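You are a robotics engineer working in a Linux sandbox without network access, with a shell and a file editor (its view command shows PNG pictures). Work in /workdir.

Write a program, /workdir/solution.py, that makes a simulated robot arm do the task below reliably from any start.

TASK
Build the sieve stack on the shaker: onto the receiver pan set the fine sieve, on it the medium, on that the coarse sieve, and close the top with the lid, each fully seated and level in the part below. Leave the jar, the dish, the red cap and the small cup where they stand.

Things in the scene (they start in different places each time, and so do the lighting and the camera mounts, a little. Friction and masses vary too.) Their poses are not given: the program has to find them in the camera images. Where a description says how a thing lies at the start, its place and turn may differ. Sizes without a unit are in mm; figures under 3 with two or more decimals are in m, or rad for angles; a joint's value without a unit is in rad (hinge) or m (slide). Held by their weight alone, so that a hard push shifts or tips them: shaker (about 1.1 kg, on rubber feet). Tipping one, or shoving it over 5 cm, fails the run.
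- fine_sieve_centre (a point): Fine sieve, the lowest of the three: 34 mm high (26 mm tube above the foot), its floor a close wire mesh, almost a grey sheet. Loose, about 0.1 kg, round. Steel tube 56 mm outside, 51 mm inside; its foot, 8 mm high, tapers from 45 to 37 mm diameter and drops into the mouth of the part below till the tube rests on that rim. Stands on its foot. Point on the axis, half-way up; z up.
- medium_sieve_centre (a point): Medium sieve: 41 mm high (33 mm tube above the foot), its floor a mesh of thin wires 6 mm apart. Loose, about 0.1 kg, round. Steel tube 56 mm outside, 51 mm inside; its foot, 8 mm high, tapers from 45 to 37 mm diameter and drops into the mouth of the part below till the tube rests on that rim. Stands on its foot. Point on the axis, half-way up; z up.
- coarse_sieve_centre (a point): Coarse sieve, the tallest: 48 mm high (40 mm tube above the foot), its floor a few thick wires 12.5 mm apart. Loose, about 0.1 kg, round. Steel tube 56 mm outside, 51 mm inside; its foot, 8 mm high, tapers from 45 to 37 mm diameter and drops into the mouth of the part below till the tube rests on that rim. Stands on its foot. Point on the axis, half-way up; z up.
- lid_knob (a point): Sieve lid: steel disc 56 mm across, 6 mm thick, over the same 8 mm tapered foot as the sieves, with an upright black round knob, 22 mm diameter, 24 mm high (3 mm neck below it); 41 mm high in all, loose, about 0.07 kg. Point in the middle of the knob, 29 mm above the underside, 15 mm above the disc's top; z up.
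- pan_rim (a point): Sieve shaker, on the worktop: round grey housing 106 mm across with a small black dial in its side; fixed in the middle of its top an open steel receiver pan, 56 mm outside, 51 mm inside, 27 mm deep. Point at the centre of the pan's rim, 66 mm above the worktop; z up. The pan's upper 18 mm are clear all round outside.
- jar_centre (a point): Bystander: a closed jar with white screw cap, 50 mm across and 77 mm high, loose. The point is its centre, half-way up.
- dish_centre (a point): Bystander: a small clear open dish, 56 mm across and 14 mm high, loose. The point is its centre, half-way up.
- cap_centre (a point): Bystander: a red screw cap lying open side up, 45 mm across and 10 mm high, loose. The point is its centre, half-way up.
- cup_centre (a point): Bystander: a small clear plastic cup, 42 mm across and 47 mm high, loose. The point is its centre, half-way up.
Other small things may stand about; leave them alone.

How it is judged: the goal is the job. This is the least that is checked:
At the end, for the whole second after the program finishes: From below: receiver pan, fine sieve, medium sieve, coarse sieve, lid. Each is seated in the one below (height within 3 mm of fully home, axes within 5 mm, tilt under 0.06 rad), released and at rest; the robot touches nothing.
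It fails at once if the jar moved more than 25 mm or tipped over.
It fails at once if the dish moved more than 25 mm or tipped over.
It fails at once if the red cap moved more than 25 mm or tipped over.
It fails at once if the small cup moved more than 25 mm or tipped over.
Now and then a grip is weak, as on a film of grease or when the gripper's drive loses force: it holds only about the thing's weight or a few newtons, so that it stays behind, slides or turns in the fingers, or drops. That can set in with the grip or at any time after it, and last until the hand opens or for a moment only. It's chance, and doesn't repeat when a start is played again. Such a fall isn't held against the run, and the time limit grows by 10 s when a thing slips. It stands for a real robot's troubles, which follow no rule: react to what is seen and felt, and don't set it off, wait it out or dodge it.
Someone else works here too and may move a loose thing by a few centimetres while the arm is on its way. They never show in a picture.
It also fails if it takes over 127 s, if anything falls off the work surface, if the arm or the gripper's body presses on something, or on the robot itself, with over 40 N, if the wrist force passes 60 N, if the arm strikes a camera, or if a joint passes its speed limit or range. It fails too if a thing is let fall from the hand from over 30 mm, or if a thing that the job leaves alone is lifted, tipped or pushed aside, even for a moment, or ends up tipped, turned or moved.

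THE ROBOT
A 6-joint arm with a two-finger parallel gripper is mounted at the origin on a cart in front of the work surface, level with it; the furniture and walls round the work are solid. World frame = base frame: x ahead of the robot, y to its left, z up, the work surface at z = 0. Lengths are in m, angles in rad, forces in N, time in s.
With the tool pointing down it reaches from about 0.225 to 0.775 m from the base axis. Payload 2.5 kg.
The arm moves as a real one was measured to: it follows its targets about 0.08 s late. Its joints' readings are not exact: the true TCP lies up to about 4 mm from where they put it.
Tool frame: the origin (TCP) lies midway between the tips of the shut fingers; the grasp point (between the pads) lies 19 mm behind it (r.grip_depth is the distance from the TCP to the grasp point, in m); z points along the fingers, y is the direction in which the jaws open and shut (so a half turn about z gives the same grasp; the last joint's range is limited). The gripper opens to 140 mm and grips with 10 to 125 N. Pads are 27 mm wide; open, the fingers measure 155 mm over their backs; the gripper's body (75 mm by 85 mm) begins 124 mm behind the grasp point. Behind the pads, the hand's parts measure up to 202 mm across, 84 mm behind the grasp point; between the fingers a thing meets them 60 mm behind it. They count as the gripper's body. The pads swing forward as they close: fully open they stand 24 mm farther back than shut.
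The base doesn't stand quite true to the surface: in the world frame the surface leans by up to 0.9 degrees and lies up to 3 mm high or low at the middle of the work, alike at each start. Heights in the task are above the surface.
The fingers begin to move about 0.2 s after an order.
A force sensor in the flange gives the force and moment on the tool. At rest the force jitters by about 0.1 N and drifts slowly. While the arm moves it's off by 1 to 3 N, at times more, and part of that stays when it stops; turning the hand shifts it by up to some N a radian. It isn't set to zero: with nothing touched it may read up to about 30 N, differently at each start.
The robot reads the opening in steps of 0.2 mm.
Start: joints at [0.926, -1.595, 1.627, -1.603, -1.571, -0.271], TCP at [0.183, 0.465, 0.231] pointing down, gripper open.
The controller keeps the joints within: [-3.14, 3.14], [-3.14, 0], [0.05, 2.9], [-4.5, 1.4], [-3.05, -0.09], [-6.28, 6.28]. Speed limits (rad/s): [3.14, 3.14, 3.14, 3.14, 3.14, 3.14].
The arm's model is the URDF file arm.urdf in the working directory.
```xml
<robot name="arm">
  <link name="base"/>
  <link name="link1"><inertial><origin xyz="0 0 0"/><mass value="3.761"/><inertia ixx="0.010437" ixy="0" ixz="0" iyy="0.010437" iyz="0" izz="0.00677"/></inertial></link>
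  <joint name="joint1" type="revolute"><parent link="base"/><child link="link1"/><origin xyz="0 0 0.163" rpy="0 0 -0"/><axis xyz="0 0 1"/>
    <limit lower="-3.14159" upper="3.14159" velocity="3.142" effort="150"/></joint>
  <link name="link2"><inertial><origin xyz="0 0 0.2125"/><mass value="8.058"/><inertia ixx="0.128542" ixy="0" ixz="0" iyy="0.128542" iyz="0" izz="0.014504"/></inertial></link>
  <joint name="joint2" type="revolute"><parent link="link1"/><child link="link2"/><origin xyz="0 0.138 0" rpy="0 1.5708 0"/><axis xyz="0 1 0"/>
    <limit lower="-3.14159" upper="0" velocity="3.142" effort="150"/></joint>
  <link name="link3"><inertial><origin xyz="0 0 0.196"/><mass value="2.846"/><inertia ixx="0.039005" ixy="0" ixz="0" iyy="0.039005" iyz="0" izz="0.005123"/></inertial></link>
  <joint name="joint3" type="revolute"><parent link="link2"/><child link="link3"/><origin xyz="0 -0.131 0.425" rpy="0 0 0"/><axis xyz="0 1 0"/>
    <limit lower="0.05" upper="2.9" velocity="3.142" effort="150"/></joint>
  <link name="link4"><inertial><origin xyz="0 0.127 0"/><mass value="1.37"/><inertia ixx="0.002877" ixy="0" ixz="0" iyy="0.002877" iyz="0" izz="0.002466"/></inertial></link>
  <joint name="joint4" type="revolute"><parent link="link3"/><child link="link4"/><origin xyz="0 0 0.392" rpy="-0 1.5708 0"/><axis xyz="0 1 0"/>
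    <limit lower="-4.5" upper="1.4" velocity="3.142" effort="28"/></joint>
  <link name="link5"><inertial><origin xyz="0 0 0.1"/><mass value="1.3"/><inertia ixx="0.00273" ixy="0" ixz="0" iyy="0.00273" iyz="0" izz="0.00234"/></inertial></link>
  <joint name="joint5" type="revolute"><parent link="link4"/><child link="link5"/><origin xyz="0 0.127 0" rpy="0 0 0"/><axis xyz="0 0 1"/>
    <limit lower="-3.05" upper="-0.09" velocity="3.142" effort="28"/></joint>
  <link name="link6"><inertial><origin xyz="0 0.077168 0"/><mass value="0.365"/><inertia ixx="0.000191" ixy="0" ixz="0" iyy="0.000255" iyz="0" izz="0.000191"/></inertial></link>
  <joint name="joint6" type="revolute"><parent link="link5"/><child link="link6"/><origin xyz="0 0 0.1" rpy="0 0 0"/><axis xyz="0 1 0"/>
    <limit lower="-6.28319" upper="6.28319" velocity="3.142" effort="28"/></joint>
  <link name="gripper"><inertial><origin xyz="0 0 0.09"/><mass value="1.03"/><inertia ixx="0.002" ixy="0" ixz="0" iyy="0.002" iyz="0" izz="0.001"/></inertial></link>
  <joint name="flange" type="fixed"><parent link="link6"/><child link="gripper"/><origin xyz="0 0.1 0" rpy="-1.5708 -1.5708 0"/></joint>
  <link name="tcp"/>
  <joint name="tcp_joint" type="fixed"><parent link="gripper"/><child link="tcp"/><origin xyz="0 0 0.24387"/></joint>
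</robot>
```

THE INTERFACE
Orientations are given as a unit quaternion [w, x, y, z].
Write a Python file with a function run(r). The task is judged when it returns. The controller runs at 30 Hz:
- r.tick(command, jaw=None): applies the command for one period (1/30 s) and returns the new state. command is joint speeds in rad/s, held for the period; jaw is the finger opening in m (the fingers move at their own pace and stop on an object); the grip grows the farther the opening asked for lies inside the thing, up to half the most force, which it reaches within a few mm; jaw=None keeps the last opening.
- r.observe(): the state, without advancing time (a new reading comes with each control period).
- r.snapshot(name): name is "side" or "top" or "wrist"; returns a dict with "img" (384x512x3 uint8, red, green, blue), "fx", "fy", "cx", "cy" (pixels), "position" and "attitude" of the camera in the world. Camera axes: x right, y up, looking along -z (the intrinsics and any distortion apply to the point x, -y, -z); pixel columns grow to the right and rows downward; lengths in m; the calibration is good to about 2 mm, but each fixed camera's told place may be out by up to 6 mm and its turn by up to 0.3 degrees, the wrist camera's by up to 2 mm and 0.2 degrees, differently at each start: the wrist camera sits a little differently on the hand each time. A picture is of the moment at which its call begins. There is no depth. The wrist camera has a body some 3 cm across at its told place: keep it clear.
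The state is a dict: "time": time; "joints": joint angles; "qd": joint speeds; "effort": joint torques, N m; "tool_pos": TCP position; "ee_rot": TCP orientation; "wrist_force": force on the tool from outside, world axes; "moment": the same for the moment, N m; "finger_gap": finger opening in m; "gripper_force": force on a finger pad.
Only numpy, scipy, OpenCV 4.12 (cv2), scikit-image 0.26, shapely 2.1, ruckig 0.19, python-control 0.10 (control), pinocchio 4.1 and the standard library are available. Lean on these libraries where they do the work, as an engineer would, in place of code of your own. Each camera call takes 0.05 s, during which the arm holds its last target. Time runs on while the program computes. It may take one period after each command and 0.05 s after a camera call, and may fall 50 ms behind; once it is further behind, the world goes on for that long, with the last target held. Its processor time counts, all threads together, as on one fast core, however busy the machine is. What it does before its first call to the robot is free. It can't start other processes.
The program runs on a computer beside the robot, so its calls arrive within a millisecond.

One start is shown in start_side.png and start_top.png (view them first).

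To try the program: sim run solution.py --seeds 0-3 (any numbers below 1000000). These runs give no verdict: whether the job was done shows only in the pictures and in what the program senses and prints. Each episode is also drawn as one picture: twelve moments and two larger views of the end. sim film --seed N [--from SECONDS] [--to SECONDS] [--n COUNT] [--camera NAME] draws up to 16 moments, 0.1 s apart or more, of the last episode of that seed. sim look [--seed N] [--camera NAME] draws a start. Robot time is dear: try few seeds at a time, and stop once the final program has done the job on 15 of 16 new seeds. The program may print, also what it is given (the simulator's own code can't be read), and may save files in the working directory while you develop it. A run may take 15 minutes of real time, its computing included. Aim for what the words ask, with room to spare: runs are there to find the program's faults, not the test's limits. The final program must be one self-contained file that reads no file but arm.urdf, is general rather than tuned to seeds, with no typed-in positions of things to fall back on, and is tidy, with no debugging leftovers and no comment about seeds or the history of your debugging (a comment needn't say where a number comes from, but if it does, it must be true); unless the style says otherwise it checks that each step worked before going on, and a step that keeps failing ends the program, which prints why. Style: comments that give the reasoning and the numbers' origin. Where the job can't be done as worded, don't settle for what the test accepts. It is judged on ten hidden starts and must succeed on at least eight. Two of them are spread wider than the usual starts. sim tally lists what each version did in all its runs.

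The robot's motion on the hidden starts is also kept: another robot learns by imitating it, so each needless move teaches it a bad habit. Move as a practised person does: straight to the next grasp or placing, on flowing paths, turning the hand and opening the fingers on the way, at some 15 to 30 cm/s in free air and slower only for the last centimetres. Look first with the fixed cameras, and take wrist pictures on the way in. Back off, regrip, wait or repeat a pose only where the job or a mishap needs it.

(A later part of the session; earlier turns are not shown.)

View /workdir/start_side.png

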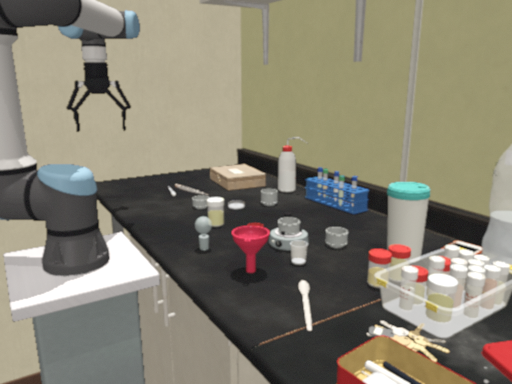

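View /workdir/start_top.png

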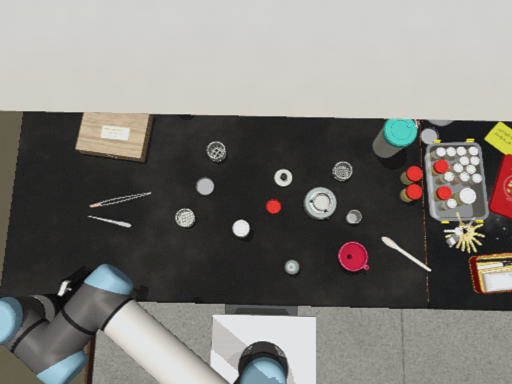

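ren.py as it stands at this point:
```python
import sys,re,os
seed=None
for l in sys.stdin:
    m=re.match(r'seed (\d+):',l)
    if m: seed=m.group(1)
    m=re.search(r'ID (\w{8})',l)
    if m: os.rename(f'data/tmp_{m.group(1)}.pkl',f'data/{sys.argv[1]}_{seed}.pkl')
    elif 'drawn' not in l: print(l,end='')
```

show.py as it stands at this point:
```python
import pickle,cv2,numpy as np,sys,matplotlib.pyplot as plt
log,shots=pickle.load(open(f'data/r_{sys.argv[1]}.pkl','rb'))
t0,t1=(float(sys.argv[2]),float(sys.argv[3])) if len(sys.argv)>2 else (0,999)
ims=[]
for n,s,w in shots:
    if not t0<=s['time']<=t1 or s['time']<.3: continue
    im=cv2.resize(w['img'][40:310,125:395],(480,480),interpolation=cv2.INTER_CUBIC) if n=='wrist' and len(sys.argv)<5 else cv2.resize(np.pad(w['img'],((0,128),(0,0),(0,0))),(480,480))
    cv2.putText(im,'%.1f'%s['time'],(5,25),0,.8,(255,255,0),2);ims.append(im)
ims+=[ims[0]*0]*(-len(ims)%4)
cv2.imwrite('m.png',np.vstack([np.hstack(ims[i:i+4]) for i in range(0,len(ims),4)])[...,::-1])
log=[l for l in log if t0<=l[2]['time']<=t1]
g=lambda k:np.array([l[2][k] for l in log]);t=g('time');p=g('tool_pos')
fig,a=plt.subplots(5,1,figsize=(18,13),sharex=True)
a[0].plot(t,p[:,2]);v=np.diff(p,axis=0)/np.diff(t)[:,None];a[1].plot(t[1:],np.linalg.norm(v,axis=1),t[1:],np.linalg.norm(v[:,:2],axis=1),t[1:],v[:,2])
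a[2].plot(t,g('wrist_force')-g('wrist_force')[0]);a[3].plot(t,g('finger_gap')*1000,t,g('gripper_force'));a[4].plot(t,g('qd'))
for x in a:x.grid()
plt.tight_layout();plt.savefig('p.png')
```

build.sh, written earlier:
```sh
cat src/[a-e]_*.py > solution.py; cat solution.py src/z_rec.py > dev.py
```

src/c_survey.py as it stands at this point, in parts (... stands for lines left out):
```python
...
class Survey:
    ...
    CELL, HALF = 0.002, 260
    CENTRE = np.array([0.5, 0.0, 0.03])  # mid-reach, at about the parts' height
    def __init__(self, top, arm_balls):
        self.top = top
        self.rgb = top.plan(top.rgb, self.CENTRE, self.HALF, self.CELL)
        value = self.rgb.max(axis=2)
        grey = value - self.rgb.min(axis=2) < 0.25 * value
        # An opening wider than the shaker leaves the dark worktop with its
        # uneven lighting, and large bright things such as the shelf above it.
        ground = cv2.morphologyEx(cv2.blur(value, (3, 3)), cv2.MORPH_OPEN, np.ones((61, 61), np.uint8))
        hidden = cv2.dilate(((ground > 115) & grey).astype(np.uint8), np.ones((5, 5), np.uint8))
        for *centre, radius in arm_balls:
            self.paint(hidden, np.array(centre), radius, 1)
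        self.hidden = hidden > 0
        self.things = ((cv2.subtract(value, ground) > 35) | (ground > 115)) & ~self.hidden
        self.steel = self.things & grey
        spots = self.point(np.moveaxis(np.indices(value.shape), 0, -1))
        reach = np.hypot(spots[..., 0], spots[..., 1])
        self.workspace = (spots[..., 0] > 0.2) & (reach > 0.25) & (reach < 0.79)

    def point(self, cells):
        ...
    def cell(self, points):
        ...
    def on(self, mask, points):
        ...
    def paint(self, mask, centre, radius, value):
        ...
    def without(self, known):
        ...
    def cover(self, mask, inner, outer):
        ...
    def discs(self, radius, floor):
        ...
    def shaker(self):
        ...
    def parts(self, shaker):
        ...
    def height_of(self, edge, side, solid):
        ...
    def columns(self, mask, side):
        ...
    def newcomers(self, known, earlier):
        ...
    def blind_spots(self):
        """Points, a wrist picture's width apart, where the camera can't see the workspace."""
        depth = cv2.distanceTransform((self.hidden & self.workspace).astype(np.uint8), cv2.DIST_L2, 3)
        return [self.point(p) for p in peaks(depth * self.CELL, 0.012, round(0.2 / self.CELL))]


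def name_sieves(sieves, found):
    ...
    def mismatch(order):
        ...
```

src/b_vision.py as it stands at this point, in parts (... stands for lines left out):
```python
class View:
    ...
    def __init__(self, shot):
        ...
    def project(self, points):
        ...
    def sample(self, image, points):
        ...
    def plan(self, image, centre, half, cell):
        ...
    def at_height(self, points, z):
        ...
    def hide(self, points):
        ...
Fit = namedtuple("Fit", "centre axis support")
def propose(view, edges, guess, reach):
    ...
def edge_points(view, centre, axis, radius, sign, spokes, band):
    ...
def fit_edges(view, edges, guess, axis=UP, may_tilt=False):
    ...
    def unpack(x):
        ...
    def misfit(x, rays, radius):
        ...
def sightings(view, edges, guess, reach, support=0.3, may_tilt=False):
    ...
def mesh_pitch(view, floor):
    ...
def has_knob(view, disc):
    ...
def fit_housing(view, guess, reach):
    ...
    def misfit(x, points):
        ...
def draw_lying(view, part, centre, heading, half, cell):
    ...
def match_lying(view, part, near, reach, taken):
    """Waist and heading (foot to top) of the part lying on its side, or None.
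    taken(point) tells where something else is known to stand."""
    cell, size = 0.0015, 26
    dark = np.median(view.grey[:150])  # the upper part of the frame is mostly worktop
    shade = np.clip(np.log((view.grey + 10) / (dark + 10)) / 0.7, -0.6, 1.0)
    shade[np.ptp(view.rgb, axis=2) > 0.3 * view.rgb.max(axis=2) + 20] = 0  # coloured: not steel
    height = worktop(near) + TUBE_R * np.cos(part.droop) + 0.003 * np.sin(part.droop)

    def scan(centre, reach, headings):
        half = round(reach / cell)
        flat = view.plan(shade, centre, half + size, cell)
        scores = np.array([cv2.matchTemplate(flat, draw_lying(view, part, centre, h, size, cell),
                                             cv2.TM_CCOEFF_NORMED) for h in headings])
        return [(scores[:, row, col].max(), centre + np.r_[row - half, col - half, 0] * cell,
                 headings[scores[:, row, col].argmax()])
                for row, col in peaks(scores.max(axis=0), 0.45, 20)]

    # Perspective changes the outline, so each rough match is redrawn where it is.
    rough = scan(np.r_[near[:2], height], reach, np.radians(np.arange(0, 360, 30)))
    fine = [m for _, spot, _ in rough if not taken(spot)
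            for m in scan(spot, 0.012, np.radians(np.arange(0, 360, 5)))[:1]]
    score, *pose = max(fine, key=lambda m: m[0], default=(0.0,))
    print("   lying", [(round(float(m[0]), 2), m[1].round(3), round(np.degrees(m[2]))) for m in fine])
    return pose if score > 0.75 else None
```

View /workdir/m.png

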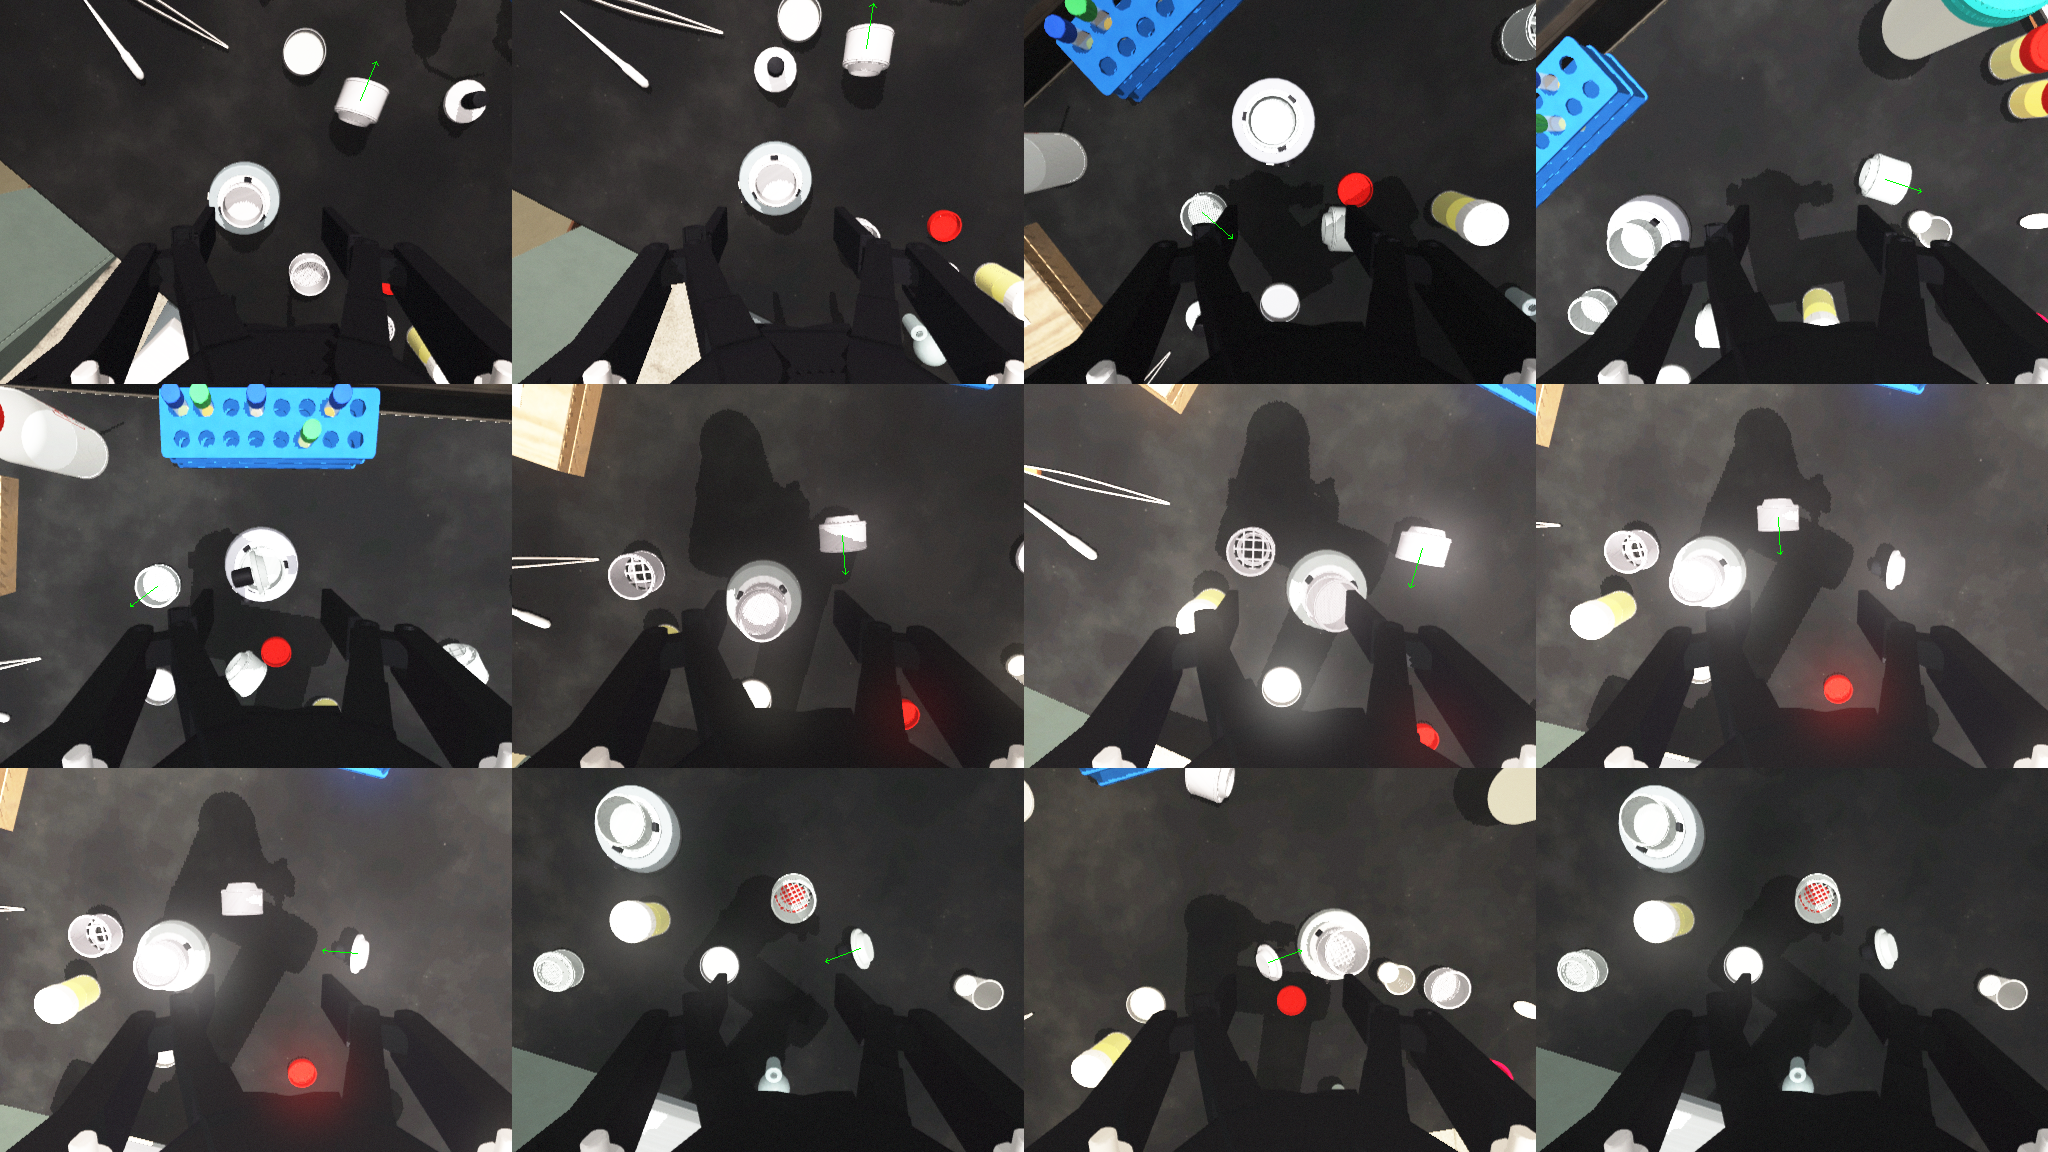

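```bash
cd /workdir; sed -i 's/return pose if score > 0.75 else None/return pose if score > 0.82 else None  # true matches in wrist pictures scored 0.88 or more/' src/b_vision.py
python - <<'E'
s=open('src/c_survey.py').read()
s=s.replace("        for *centre, radius in arm_balls:","        self.shelf = hidden > 0\n        for *centre, radius in arm_balls:")
s=s.replace("(self.hidden & self.workspace).astype","(self.shelf & self.workspace).astype").replace("where the camera can't see the workspace","where the shelf hides the workspace")
open('src/c_survey.py','w').write(s)
E
sh build.sh; sim run dev.py --seeds 2-5,9,10,20,21 | python ren.py r
```

```text
seed 2: ran (23.67 s, 0.05 s of it while the program computed)
  peaks (forces smoothed over 0.04 s; joint_speed as a share of its limit): {'wrist_N': 9.72, 'joint_speed': 0.41}; upsets: ['fine_sieve was moved 19 mm at 1.4 s']
  printed:
       sight fine sieve [516.7 290.6  25.9] [  9.2 -11.1  -1.3] 0.76 [0. 0. 1.]
       sight fine sieve [517.2 290.8  26.4] [0.5 0.1 0.5] 0.78 [0. 0. 1.]
       held [  0.   0. -22.] [  0.4   0.9 -23.8] 0.6 0.61 0.03
       shaker [-6.4 -0.4  0. ]
       contact 0.8
       seated [0.5 0.4 2.7] [-0.3 -0.   0. ] 0.59
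      5.7 s  fine sieve seated
       sight medium sieve [ 527.3 -118.8   38.6] [ 0.6  0.3 -0.2] 0.65 [0. 0. 1.]
       held [  0.   0. -28.] [  0.1   0.8 -29.4] 0.61 0.61 0.04
       shaker [ 0.3  0.7 -0. ]
       contact 1.0
       seated [-0.   0.1 -0. ] [-0.   0.1  0. ] 0.72
     11.2 s  medium sieve seated
       sight coarse sieve [646.6  22.8  43.2] [-1.6 -0.7 -1.4] 0.71 [0. 0. 1.]
       held [  0.   0. -34.] [ -0.2   0.8 -33.7] 0.63 0.63 -0.0
       shaker [-0.1  0.7  0. ]
       contact 0.1
       seated [-0.3 -0.1 -0.4] [-0.2  0.   0. ] 0.72
     16.0 s  coarse sieve seated
       sight lid [ 656.2 -133.4   15. ] [1.2 1.5 2.7] 0.96 [0. 0. 1.]
       held [0. 0. 7.] [-1.3  1.1 11. ] 0.64 0.64 0.0
       shaker [ 0.3  0.8 -0. ]
       contact 3.5
       seated [-1.8 -1.1 -2.6] [-1.2 -0.8  0. ] 0.61
     21.6 s  lid seated
seed 3: ran (25.19 s, 0.07 s of it while the program computed)
  peaks (forces smoothed over 0.04 s; joint_speed as a share of its limit): {'wrist_N': 10.6, 'joint_speed': 0.33}; upsets: ['fine_sieve was moved 25 mm at 1.9 s']
  printed:
       sight fine sieve [613.3 144.8  30.3] [-14.9  28.4   0.7] 0.51 [0. 0. 1.]
       sight fine sieve [613.1 144.8  29.4] [-0.2 -0.  -0.9] 0.57 [0. 0. 1.]
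       held [  0.   0. -22.] [ -0.2   0.8 -20.9] 0.32 0.33 0.01
       shaker [2.3 6.3 0. ]
       contact 0.9
       seated [0.4 0.1 1.1] [ 0.1  0.  -0. ] 0.28
      6.5 s  fine sieve seated
       sight medium sieve [542.  198.2  35. ] [-3.2 -0.7 -0.5] 0.61 [0. 0. 1.]
       held [  0.   0. -28.] [  0.3   0.6 -28.2] 0.49 0.47 -0.02
       shaker [-0.4  0.  -0. ]
       contact 0.2
       seated [-0.   0.1  0.2] [-0.1  0.1  0. ] 0.51
     11.7 s  medium sieve seated
       sight coarse sieve [507.8 -77.8  44.6] [-4.8  2.1 -0.7] 0.52 [0. 0. 1.]
       held [  0.   0. -34.] [  0.2   0.5 -34.5] 0.55 0.55 0.0
       shaker [-0.1  0.1 -0. ]
       contact -0.4
       seated [0.2 0.2 0.4] [0.  0.2 0. ] 0.58
     16.6 s  coarse sieve seated
       sight lid [363.8 309.    9. ] [-3.4 -0.9  2.2] 0.85 [0. 0. 1.]
       held [0. 0. 7.] [-1.3  0.9 10.7] 0.44 0.44 -0.02
       shaker [-0.6  0.1 -0. ]
       contact 2.5
       seated [-1.8 -0.2 -2.9] [-1.  -0.1  0. ] 0.46
     23.0 s  lid seated
seed 4: ran (25.18 s, 0.05 s of it while the program computed)
  peaks (forces smoothed over 0.04 s; joint_speed as a share of its limit): {'wrist_N': 11.26, 'joint_speed': 0.34}
  printed:
       sight fine sieve [424.5 352.9  24.8] [ 3.6 -1.1 -1.6] 0.73 [0. 0. 1.]
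       held [  0.   0. -22.] [  0.1   0.6 -20.8] 0.58 0.56 -0.04
       shaker [10.  -1.2 -0. ]
       contact 1.6
       seated [0.1 0.  3.7] [-1.1  0.4  0. ] 0.57
      6.7 s  fine sieve seated
       sight medium sieve [493.8  40.4  35.2] [-4.9  1.7 -1.8] 0.71 [0. 0. 1.]
       held [  0.   0. -28.] [  0.1   0.7 -27.2] 0.61 0.6 -0.03
       shaker [-0.5  0.2 -0. ]
       contact 1.2
       seated [-0.4  0.4 -0.1] [-0.3  0.4  0. ] 0.6
     12.4 s  medium sieve seated
       sight coarse sieve [624.2 -26.9  43. ] [-4.3  2.4 -2. ] 0.71 [0. 0. 1.]
       held [  0.   0. -34.] [ -0.    0.6 -33.2] 0.52 0.53 -0.0
       shaker [-0.5  0.3 -0. ]
       contact 0.8
       seated [-0.3  0.3 -0.1] [-0.2  0.2 -0. ] 0.62
     17.8 s  coarse sieve seated
       sight lid [546.5 -77.5   8.1] [-2.9  1.6 -3.2] 0.89 [0. 0. 1.]
       held [0. 0. 7.] [-0.9  0.9  8.9] 0.64 0.61 -0.03
       shaker [-0.3  0.4 -0. ]
       contact -0.9
       seated [-0.6 -0.  -3.1] [ 0.3 -0.3  0. ] 0.65
     23.0 s  lid seated
seed 5: ran (26.21 s, 0.07 s of it while the program computed)
  peaks (forces smoothed over 0.04 s; joint_speed as a share of its limit): {'wrist_N': 11.19, 'joint_speed': 0.44}
  printed:
       sight fine sieve [ 530.8 -106.7   31.6] [ 1.   6.4 -0.1] 0.69 [0. 0. 1.]
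       held [  0.   0. -22.] [ -0.1   1.  -23. ] 0.55 0.56 0.04
       shaker [-0.7  4.9  0. ]
       contact 0.4
       seated [0.4 0.5 1.8] [-0.  0.  0.] 0.55
      7.6 s  fine sieve seated
       sight medium sieve [403.9 174.4  34.4] [ 2.  -1.  -0.9] 0.58 [0. 0. 1.]
       held [  0.   0. -28.] [ -0.2   1.1 -27.6] 0.6 0.62 -0.02
       shaker [-0.4 -0.5  0. ]
       contact -0.3
       seated [-0.2  0.  -0.8] [-0.   0.2 -0. ] 0.67
     12.3 s  medium sieve seated
       sight coarse sieve [561.2 179.   41.9] [-0.5 -0.1 -0.9] 0.84 [0. 0. 1.]
       held [  0.   0. -34.] [ -0.2   1.1 -33.8] 0.64 0.62 -0.01
       shaker [-0.4 -0.5  0. ]
       contact -0.1
       seated [-0.1 -0.2 -1. ] [0.1 0.1 0. ] 0.7
     18.1 s  coarse sieve seated
       sight lid [649.1 120.9   9.8] [ 4.6 -0.9  0.2] 0.97 [0. 0. 1.]
       held [0. 0. 7.] [-1.1  1.5 10.2] 0.61 0.6 -0.02
       shaker [0.  0.1 0. ]
       contact 0.7
       seated [-0.8 -1.  -3.6] [-0.2 -0.2  0. ] 0.67
     24.1 s  lid seated
seed 9: ran (29.27 s, 0.08 s of it while the program computed)
  peaks (forces smoothed over 0.04 s; joint_speed as a share of its limit): {'wrist_N': 11.41, 'joint_speed': 0.37}; upsets: ['fine_sieve was moved 22 mm at 2.9 s']
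  printed:
       sight fine sieve [679.  -73.8  31.2] [-25.9 -11.1  -0.5] 0.67 [0. 0. 1.]
       sight fine sieve [678.1 -73.7  31.3] [-0.9  0.1  0.2] 0.72 [0. 0. 1.]
       held [  0.   0. -22.] [  0.4   1.3 -22. ] 0.56 0.57 -0.02
       shaker [-7.1 -1.3  0. ]
       contact 1.2
       seated [ 0.  -0.2  2.3] [-0.3  0.5  0. ] 0.54
      7.0 s  fine sieve seated
       sight medium sieve [491.2 -43.1  37.6] [-4.6  0.6 -0.3] 0.85 [0. 0. 1.]
       held [  0.   0. -28.] [  0.2   1.4 -29.7] 0.63 0.65 -0.02
       shaker [0.3 0.1 0. ]
       contact 1.1
       seated [ 0.3 -0.1  0.7] [ 0.1  0.1 -0. ] 0.64
     12.3 s  medium sieve seated
       sight coarse sieve [387.8 369.9  39.9] [-5.3 -1.2 -0.2] 0.74 [0. 0. 1.]
       held [  0.   0. -34.] [ -0.    1.4 -35.5] 0.62 0.6 -0.01
       shaker [ 0.3 -0.1  0. ]
       contact 1.2
       seated [ 0.2 -0.   0.3] [0.2 0.1 0. ] 0.67
     20.7 s  coarse sieve seated
       sight lid [514.7 134.7  11.6] [0.3 2.9 2.6] 0.92 [0. 0. 1.]
       held [0. 0. 7.] [-1.9  1.7 11.7] 0.67 0.67 0.01
       shaker [0.3 0.1 0. ]
       contact -0.6
       seated [-0.3  0.5 -2.5] [ 0.1 -0.2  0. ] 0.67
     27.1 s  lid seated
seed 10: ran (25.15 s, 0.08 s of it while the program computed)
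  peaks (forces smoothed over 0.04 s; joint_speed as a share of its limit): {'wrist_N': 10.89, 'joint_speed': 0.33}
  printed:
       sight fine sieve [ 537.1 -245.8   32.9] [-0.6  2.2 -0.3] 0.8 [0. 0. 1.]
       held [  0.   0. -22.] [ -0.2  -0.7 -21.6] 0.66 0.65 0.01
       shaker [ 2.  -0.6 -0. ]
       contact 0.4
       seated [0.2 0.  0.6] [0.1 0.  0. ] 0.65
      7.1 s  fine sieve seated
       sight medium sieve [532.7  18.4  36.1] [-4.3  1.1 -1.2] 0.78 [0. 0. 1.]
       held [  0.   0. -28.] [  0.1  -0.7 -28.3] 0.72 0.71 0.0
       shaker [ 0.1  0.2 -0. ]
       contact -0.1
       seated [0.1 0.1 0.4] [0.  0.1 0. ] 0.73
     11.7 s  medium sieve seated
       sight coarse sieve [696.2 -19.2  43.9] [-2.3  3.5 -1.3] 0.68 [0. 0. 1.]
       held [  0.   0. -34.] [  0.1  -0.7 -34.2] 0.72 0.69 -0.0
       shaker [-0.1  0.1 -0. ]
       contact -0.2
       seated [ 0.   0.2 -0.1] [0.1 0.2 0. ] 0.81
     16.6 s  coarse sieve seated
       sight lid [585.5 217.8   6.6] [-4.8  2.1 -1.8] 0.89 [0. 0. 1.]
       held [0. 0. 7.] [-1.1 -0.7  8.6] 0.5 0.5 -0.03
       shaker [ 0.2  0.3 -0. ]
       contact -5.3
       seated [-0.5 -0.5 -2.5] [ 0.3 -0.4  0. ] 0.54
     23.0 s  lid seated
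seed 20: ran (27.78 s, 0.12 s of it while the program computed)
  peaks (forces smoothed over 0.04 s; joint_speed as a share of its limit): {'wrist_N': 25.0, 'joint_speed': 0.28}; upsets: ['fine_sieve was moved 26 mm at 2.6 s']
  printed:
       sight fine sieve [ 374.9 -209.2   33.9] [-19.7  26.8   1.3] 0.54 [0. 0. 1.]
       sight fine sieve [ 374.5 -209.3   32.6] [-0.4 -0.1 -1.2] 0.69 [0. 0. 1.]
       held [  0.   0. -22.] [  0.4   0.8 -22.4] 0.58 0.56 0.03
       shaker [ 1.8  9.  -0. ]
       contact -0.1
       seated [-0.4 -0.7 -1.2] [-0.1 -0.5  0. ] 0.53
      8.0 s  fine sieve seated
       sight medium sieve [ 597.9 -174.3   40.2] [-1.2  1.7  0.5] 0.71 [0. 0. 1.]
       held [  0.   0. -28.] [  0.1   0.9 -27.9] 0.63 0.65 0.03
       shaker [-0.4 -0.3  0. ]
       contact 0.3
       seated [0.1 0.1 0.4] [-0. -0.  0.] 0.64
     14.2 s  medium sieve seated
       sight coarse sieve [616.5 -32.4  45.2] [-1.8  0.8 -0. ] 0.76 [0. 0. 1.]
       held [  0.   0. -34.] [  0.4   0.8 -34.3] 0.65 0.65 0.03
       shaker [-0.3 -0.2  0. ]
       contact -0.1
       seated [0.1 0.1 0.2] [0.  0.1 0. ] 0.72
     19.7 s  coarse sieve seated
       sight lid [569.3 174.3  12.8] [-0.3 -0.2  3.9] 0.94 [0. 0. 1.]
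       held [0. 0. 7.] [ 2.1 -0.3  2.9] 0.36 0.36 -0.03
       shaker [-0.7 -0.3  0. ]
       contact 7.6
       held [ 2.1 -0.3  2.9] [-1.   1.  10.6] 0.44 0.42 -0.0
       shaker [-0.2  0.1  0. ]
       contact 0.3
       seated [-0.5 -0.3 -1.3] [-0.2 -0.1  0. ] 0.49
     25.7 s  lid seated
seed 21: stopped at 28.02 s: the arm or the gripper's body pressed on something with over 40 N (gripper body on medium_sieve_c3) (28.02 s, 0.29 s of it while the program computed)
  peaks (forces smoothed over 0.04 s; joint_speed as a share of its limit): {'wrist_N': 40.02, 'joint_speed': 0.8}
  printed:
       sight fine sieve [579.1 158.   28.6] [-8.9 -4.8 -0.4] 0.85 [0. 0. 1.]
       held [  0.   0. -22.] [  0.3   0.9 -21.9] 0.54 0.53 0.01
       shaker [-4.7 -3.3 -0. ]
       contact 1.2
       seated [0.6 0.2 3.2] [-0.5  0.2  0. ] 0.52
      6.1 s  fine sieve seated
       sight medium sieve [476.2 276.2  33.6] [-1.8 -3.4 -0.8] 0.65 [0. 0. 1.]
       held [  0.   0. -28.] [  0.3   0.7 -29. ] 0.6 0.58 0.0
       shaker [ 0.1 -0.  -0. ]
       contact 0.6
       seated [0.2 0.1 1.2] [-0.2  0.1  0. ] 0.58
     13.0 s  medium sieve seated
       sight coarse sieve [ 522.4 -309.2   48.3] [-3.3  2.7  0.6] 0.83 [0. 0. 1.]
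       held [  0.   0. -34.] [  0.2   0.7 -33.8] 0.58 0.55 0.0
       shaker [-0.1 -0.2  0. ]
       contact -3.7
       seated [0.3 0.3 1.7] [-0.4  0.3  0. ] 0.68
     18.9 s  coarse sieve seated
       sight lid [442.7 -79.6  15.1] [ 1.3 -0.7  4.1] 1.0 [0. 0. 1.]
       held [0. 0. 7.] [-1.4  1.2 11.7] 0.62 0.62 0.01
       shaker [ 0.3 -0.1  0. ]
       contact None
     24.7 s  lid: not felt to go home
       inspect [ 0.712 -0.102  0.173] [(array([ 0.712, -0.1  ,  0.181]), array([0.33, 0.03, 0.95]), np.float64(0.93))]
     27.4 s  lid: not where it was last seen
8 run
```

```bash
cd /workdir; python show.py 10 20 24; cp p.png p6.png; python show.py 21 16 29; sim film --seed 21 --from 23 --to 28 --n 12 --camera side
```

View /workdir/m.png

View /workdir/p.png

View /workdir/p6.png

```text
picture: /workdir/pics/part_0_21.png
Traceback (most recent call last):
  File "/workdir/show.py", line 2, in <module>
    log,shots=pickle.load(open(f'data/r_{sys.argv[1]}.pkl','rb'))
                          ~~~~^^^^^^^^^^^^^^^^^^^^^^^^^^^^^^^^^^
FileNotFoundError: [Errno 2] No such file or directory: 'data/r_21.pkl'
```

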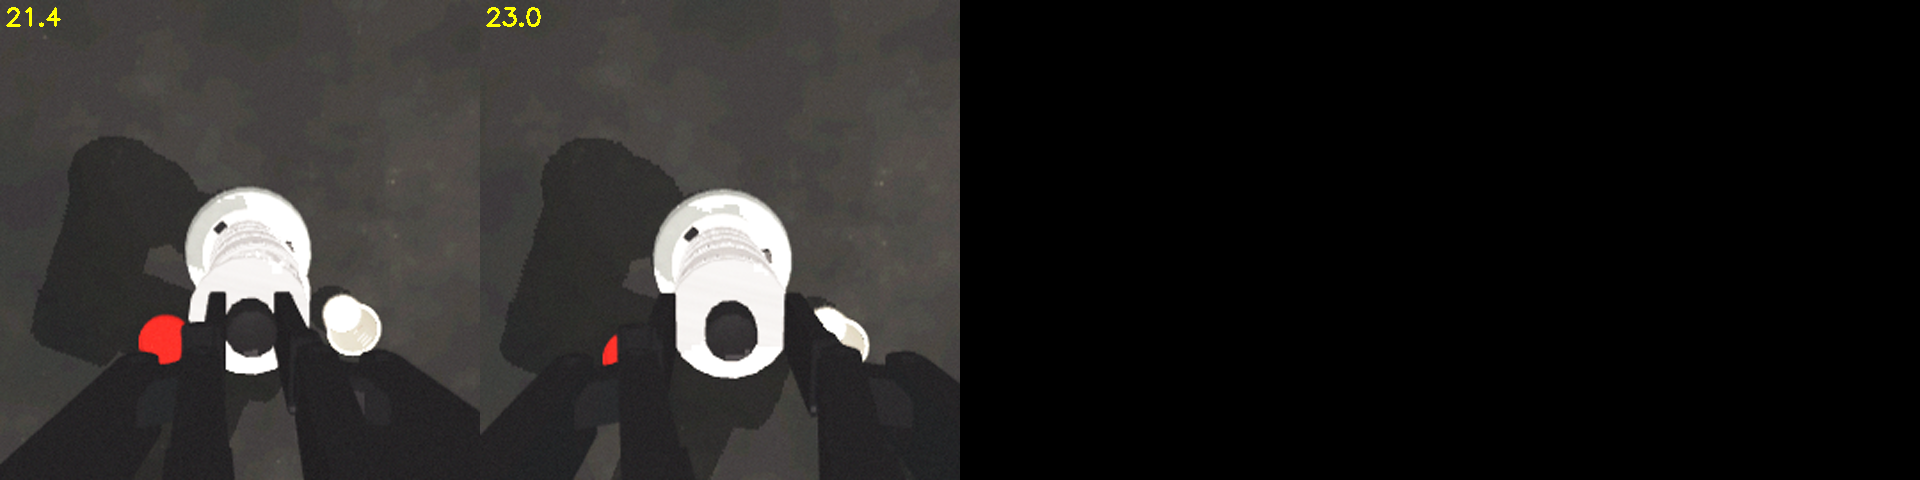

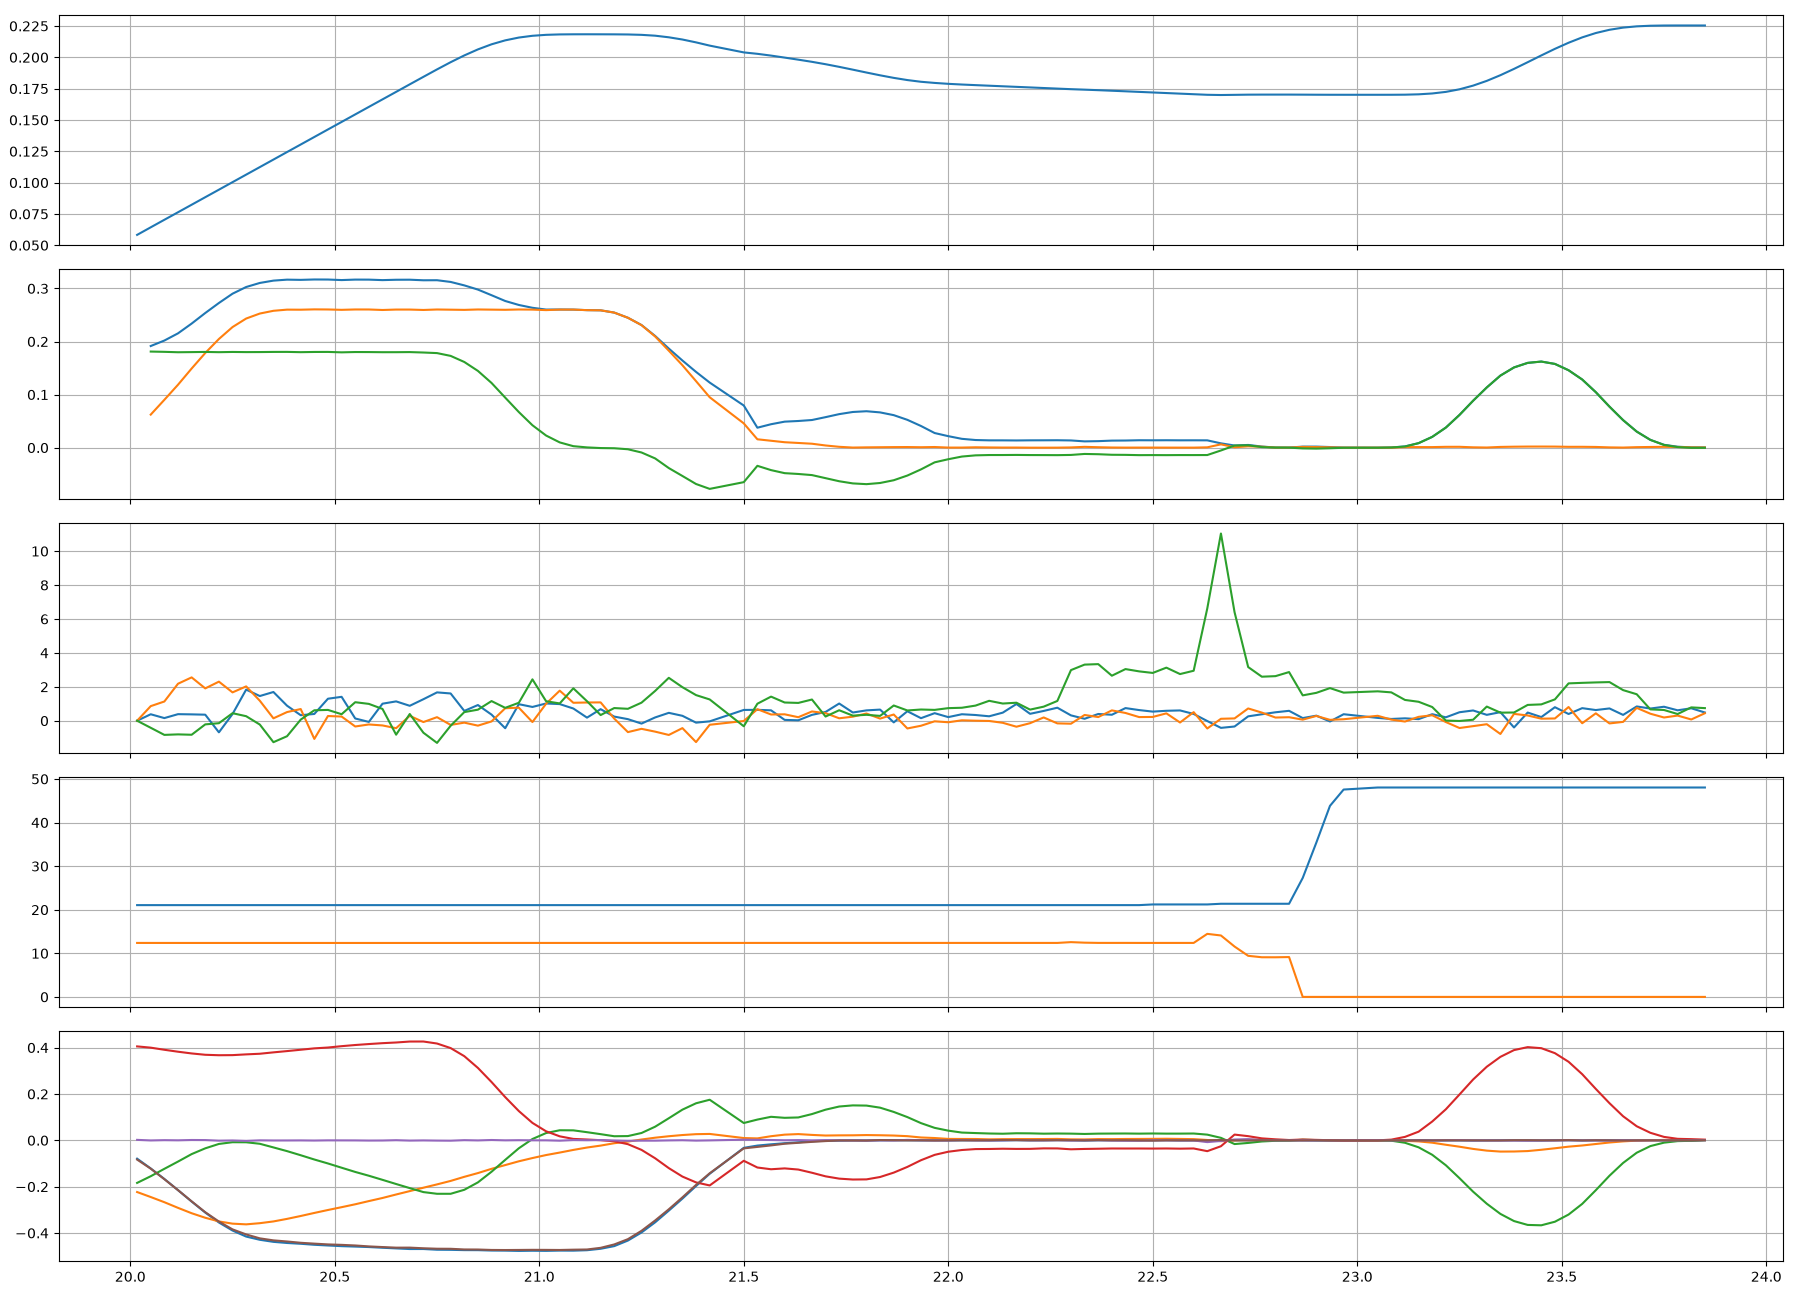

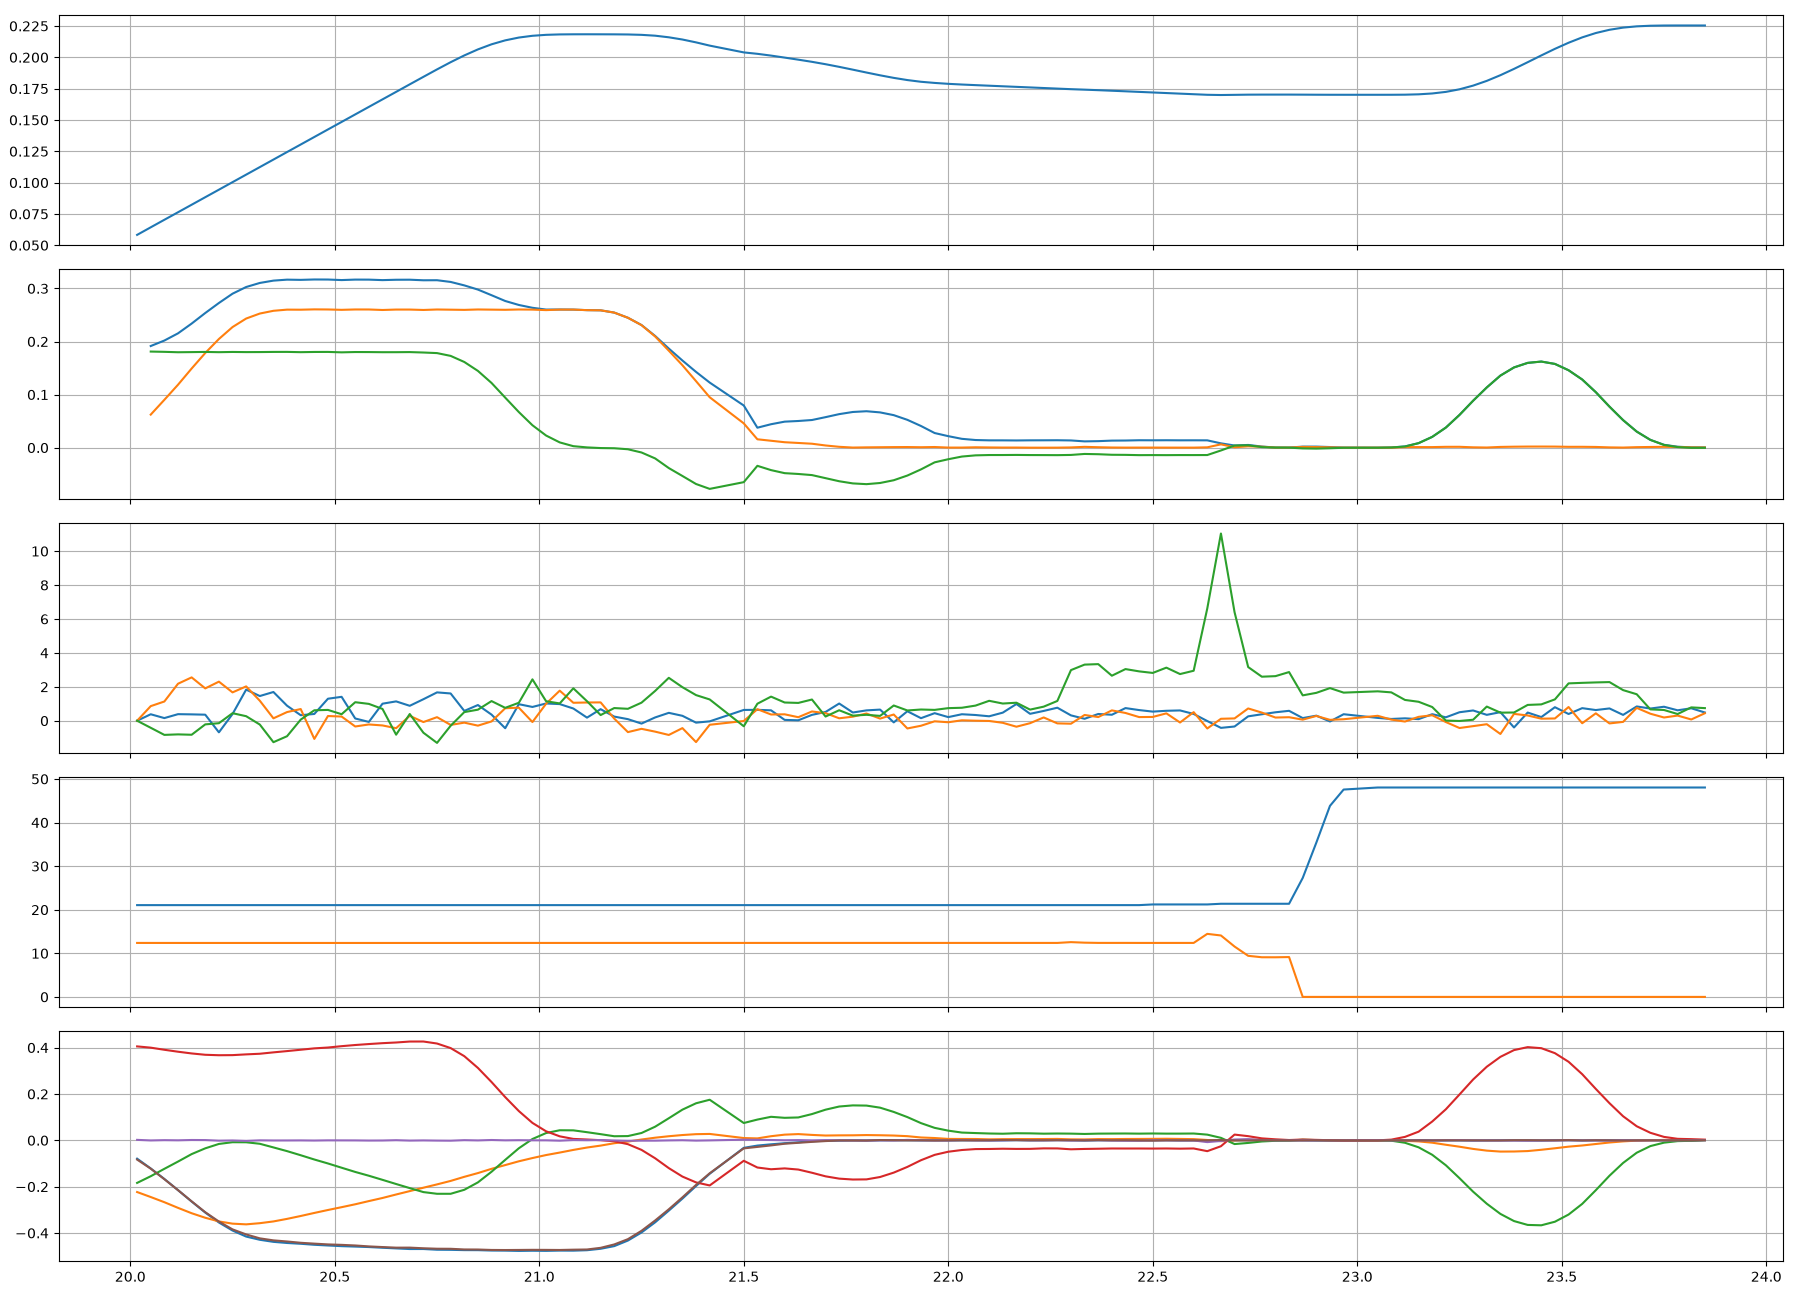

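View /workdir/pics/part_0_21.png

```bash
cd /workdir; sim film --seed 21 --from 23 --to 28 --n 12 --camera wrist; python - <<'E'
import pickle,numpy as np,glob
for f in sorted(glob.glob('data/r_*')):
    log,_=pickle.load(open(f,'rb'));g=np.array([l[2]['gripper_force'] for l in log]);t=np.array([l[2]['time'] for l in log])
    from scipy import ndimage as n
    L,k=n.label(g>0);print(f,[ (round(t[L==i][0],1),round(np.percentile(g[L==i],8))) for i in range(1,k+1)])
E
```

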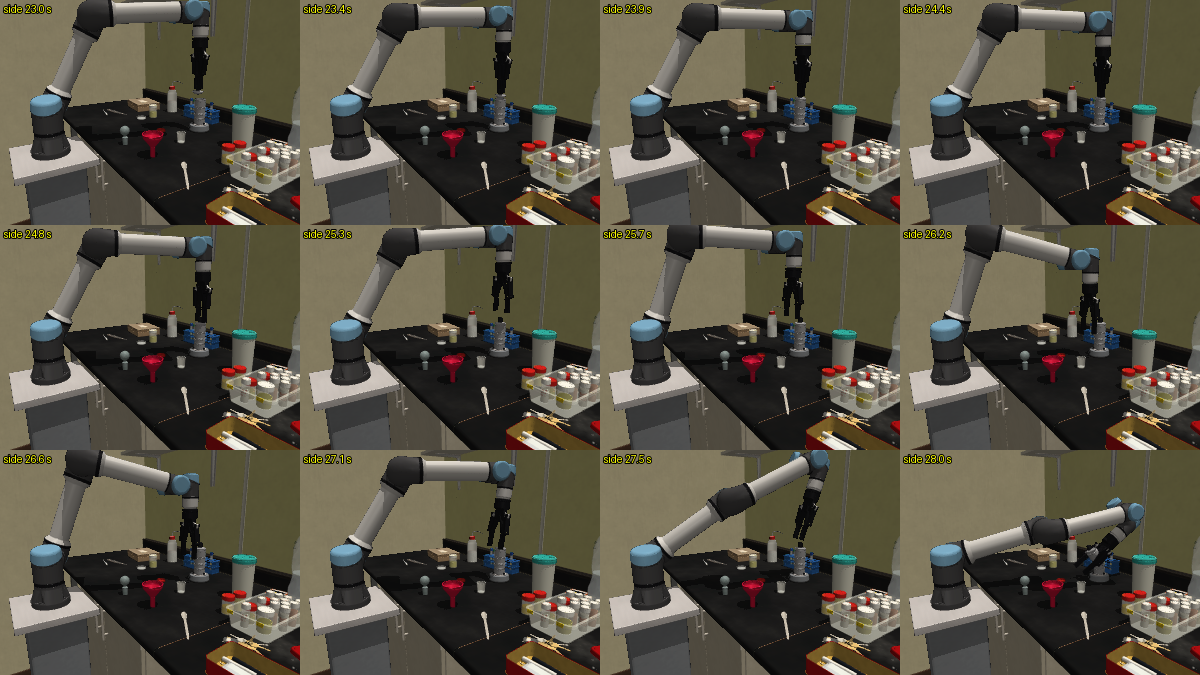

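```text
picture: /workdir/pics/part_1_21.png
data/r_0.pkl [(np.float64(4.4), 62), (np.float64(11.3), 62), (np.float64(18.0), 63), (np.float64(24.0), 62)]
data/r_1.pkl [(np.float64(3.8), 63), (np.float64(10.2), 62), (np.float64(16.1), 62), (np.float64(21.4), 62)]
data/r_10.pkl [(np.float64(4.6), 63), (np.float64(9.3), 62), (np.float64(14.1), 62), (np.float64(19.5), 12)]
data/r_2.pkl [(np.float64(3.6), 62), (np.float64(8.5), 62), (np.float64(13.6), 63), (np.float64(18.9), 63)]
data/r_20.pkl [(np.float64(4.8), 62), (np.float64(11.1), 62), (np.float64(17.0), 62), (np.float64(22.0), 63)]
data/r_3.pkl [(np.float64(4.1), 65), (np.float64(9.1), 63), (np.float64(14.0), 62), (np.float64(19.9), 62)]
data/r_4.pkl [(np.float64(2.6), 62), (np.float64(9.6), 62), (np.float64(15.2), 63), (np.float64(20.2), 61)]
data/r_5.pkl [(np.float64(4.1), 63), (np.float64(9.9), 63), (np.float64(15.1), 62), (np.float64(21.1), 63)]
data/r_6.pkl [(np.float64(3.5), 4), (np.float64(7.2), 65), (np.float64(13.2), 20)]
data/r_7.pkl [(np.float64(3.9), 63), (np.float64(10.5), 62), (np.float64(17.8), 62), (np.float64(24.0), 62)]
data/r_8.pkl [(np.float64(2.9), 62), (np.float64(9.8), 63), (np.float64(15.6), 62), (np.float64(21.4), 61)]
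data/r_9.pkl [(np.float64(4.8), 63), (np.float64(9.7), 62), (np.float64(16.6), 62), (np.float64(23.9), 63)]
```

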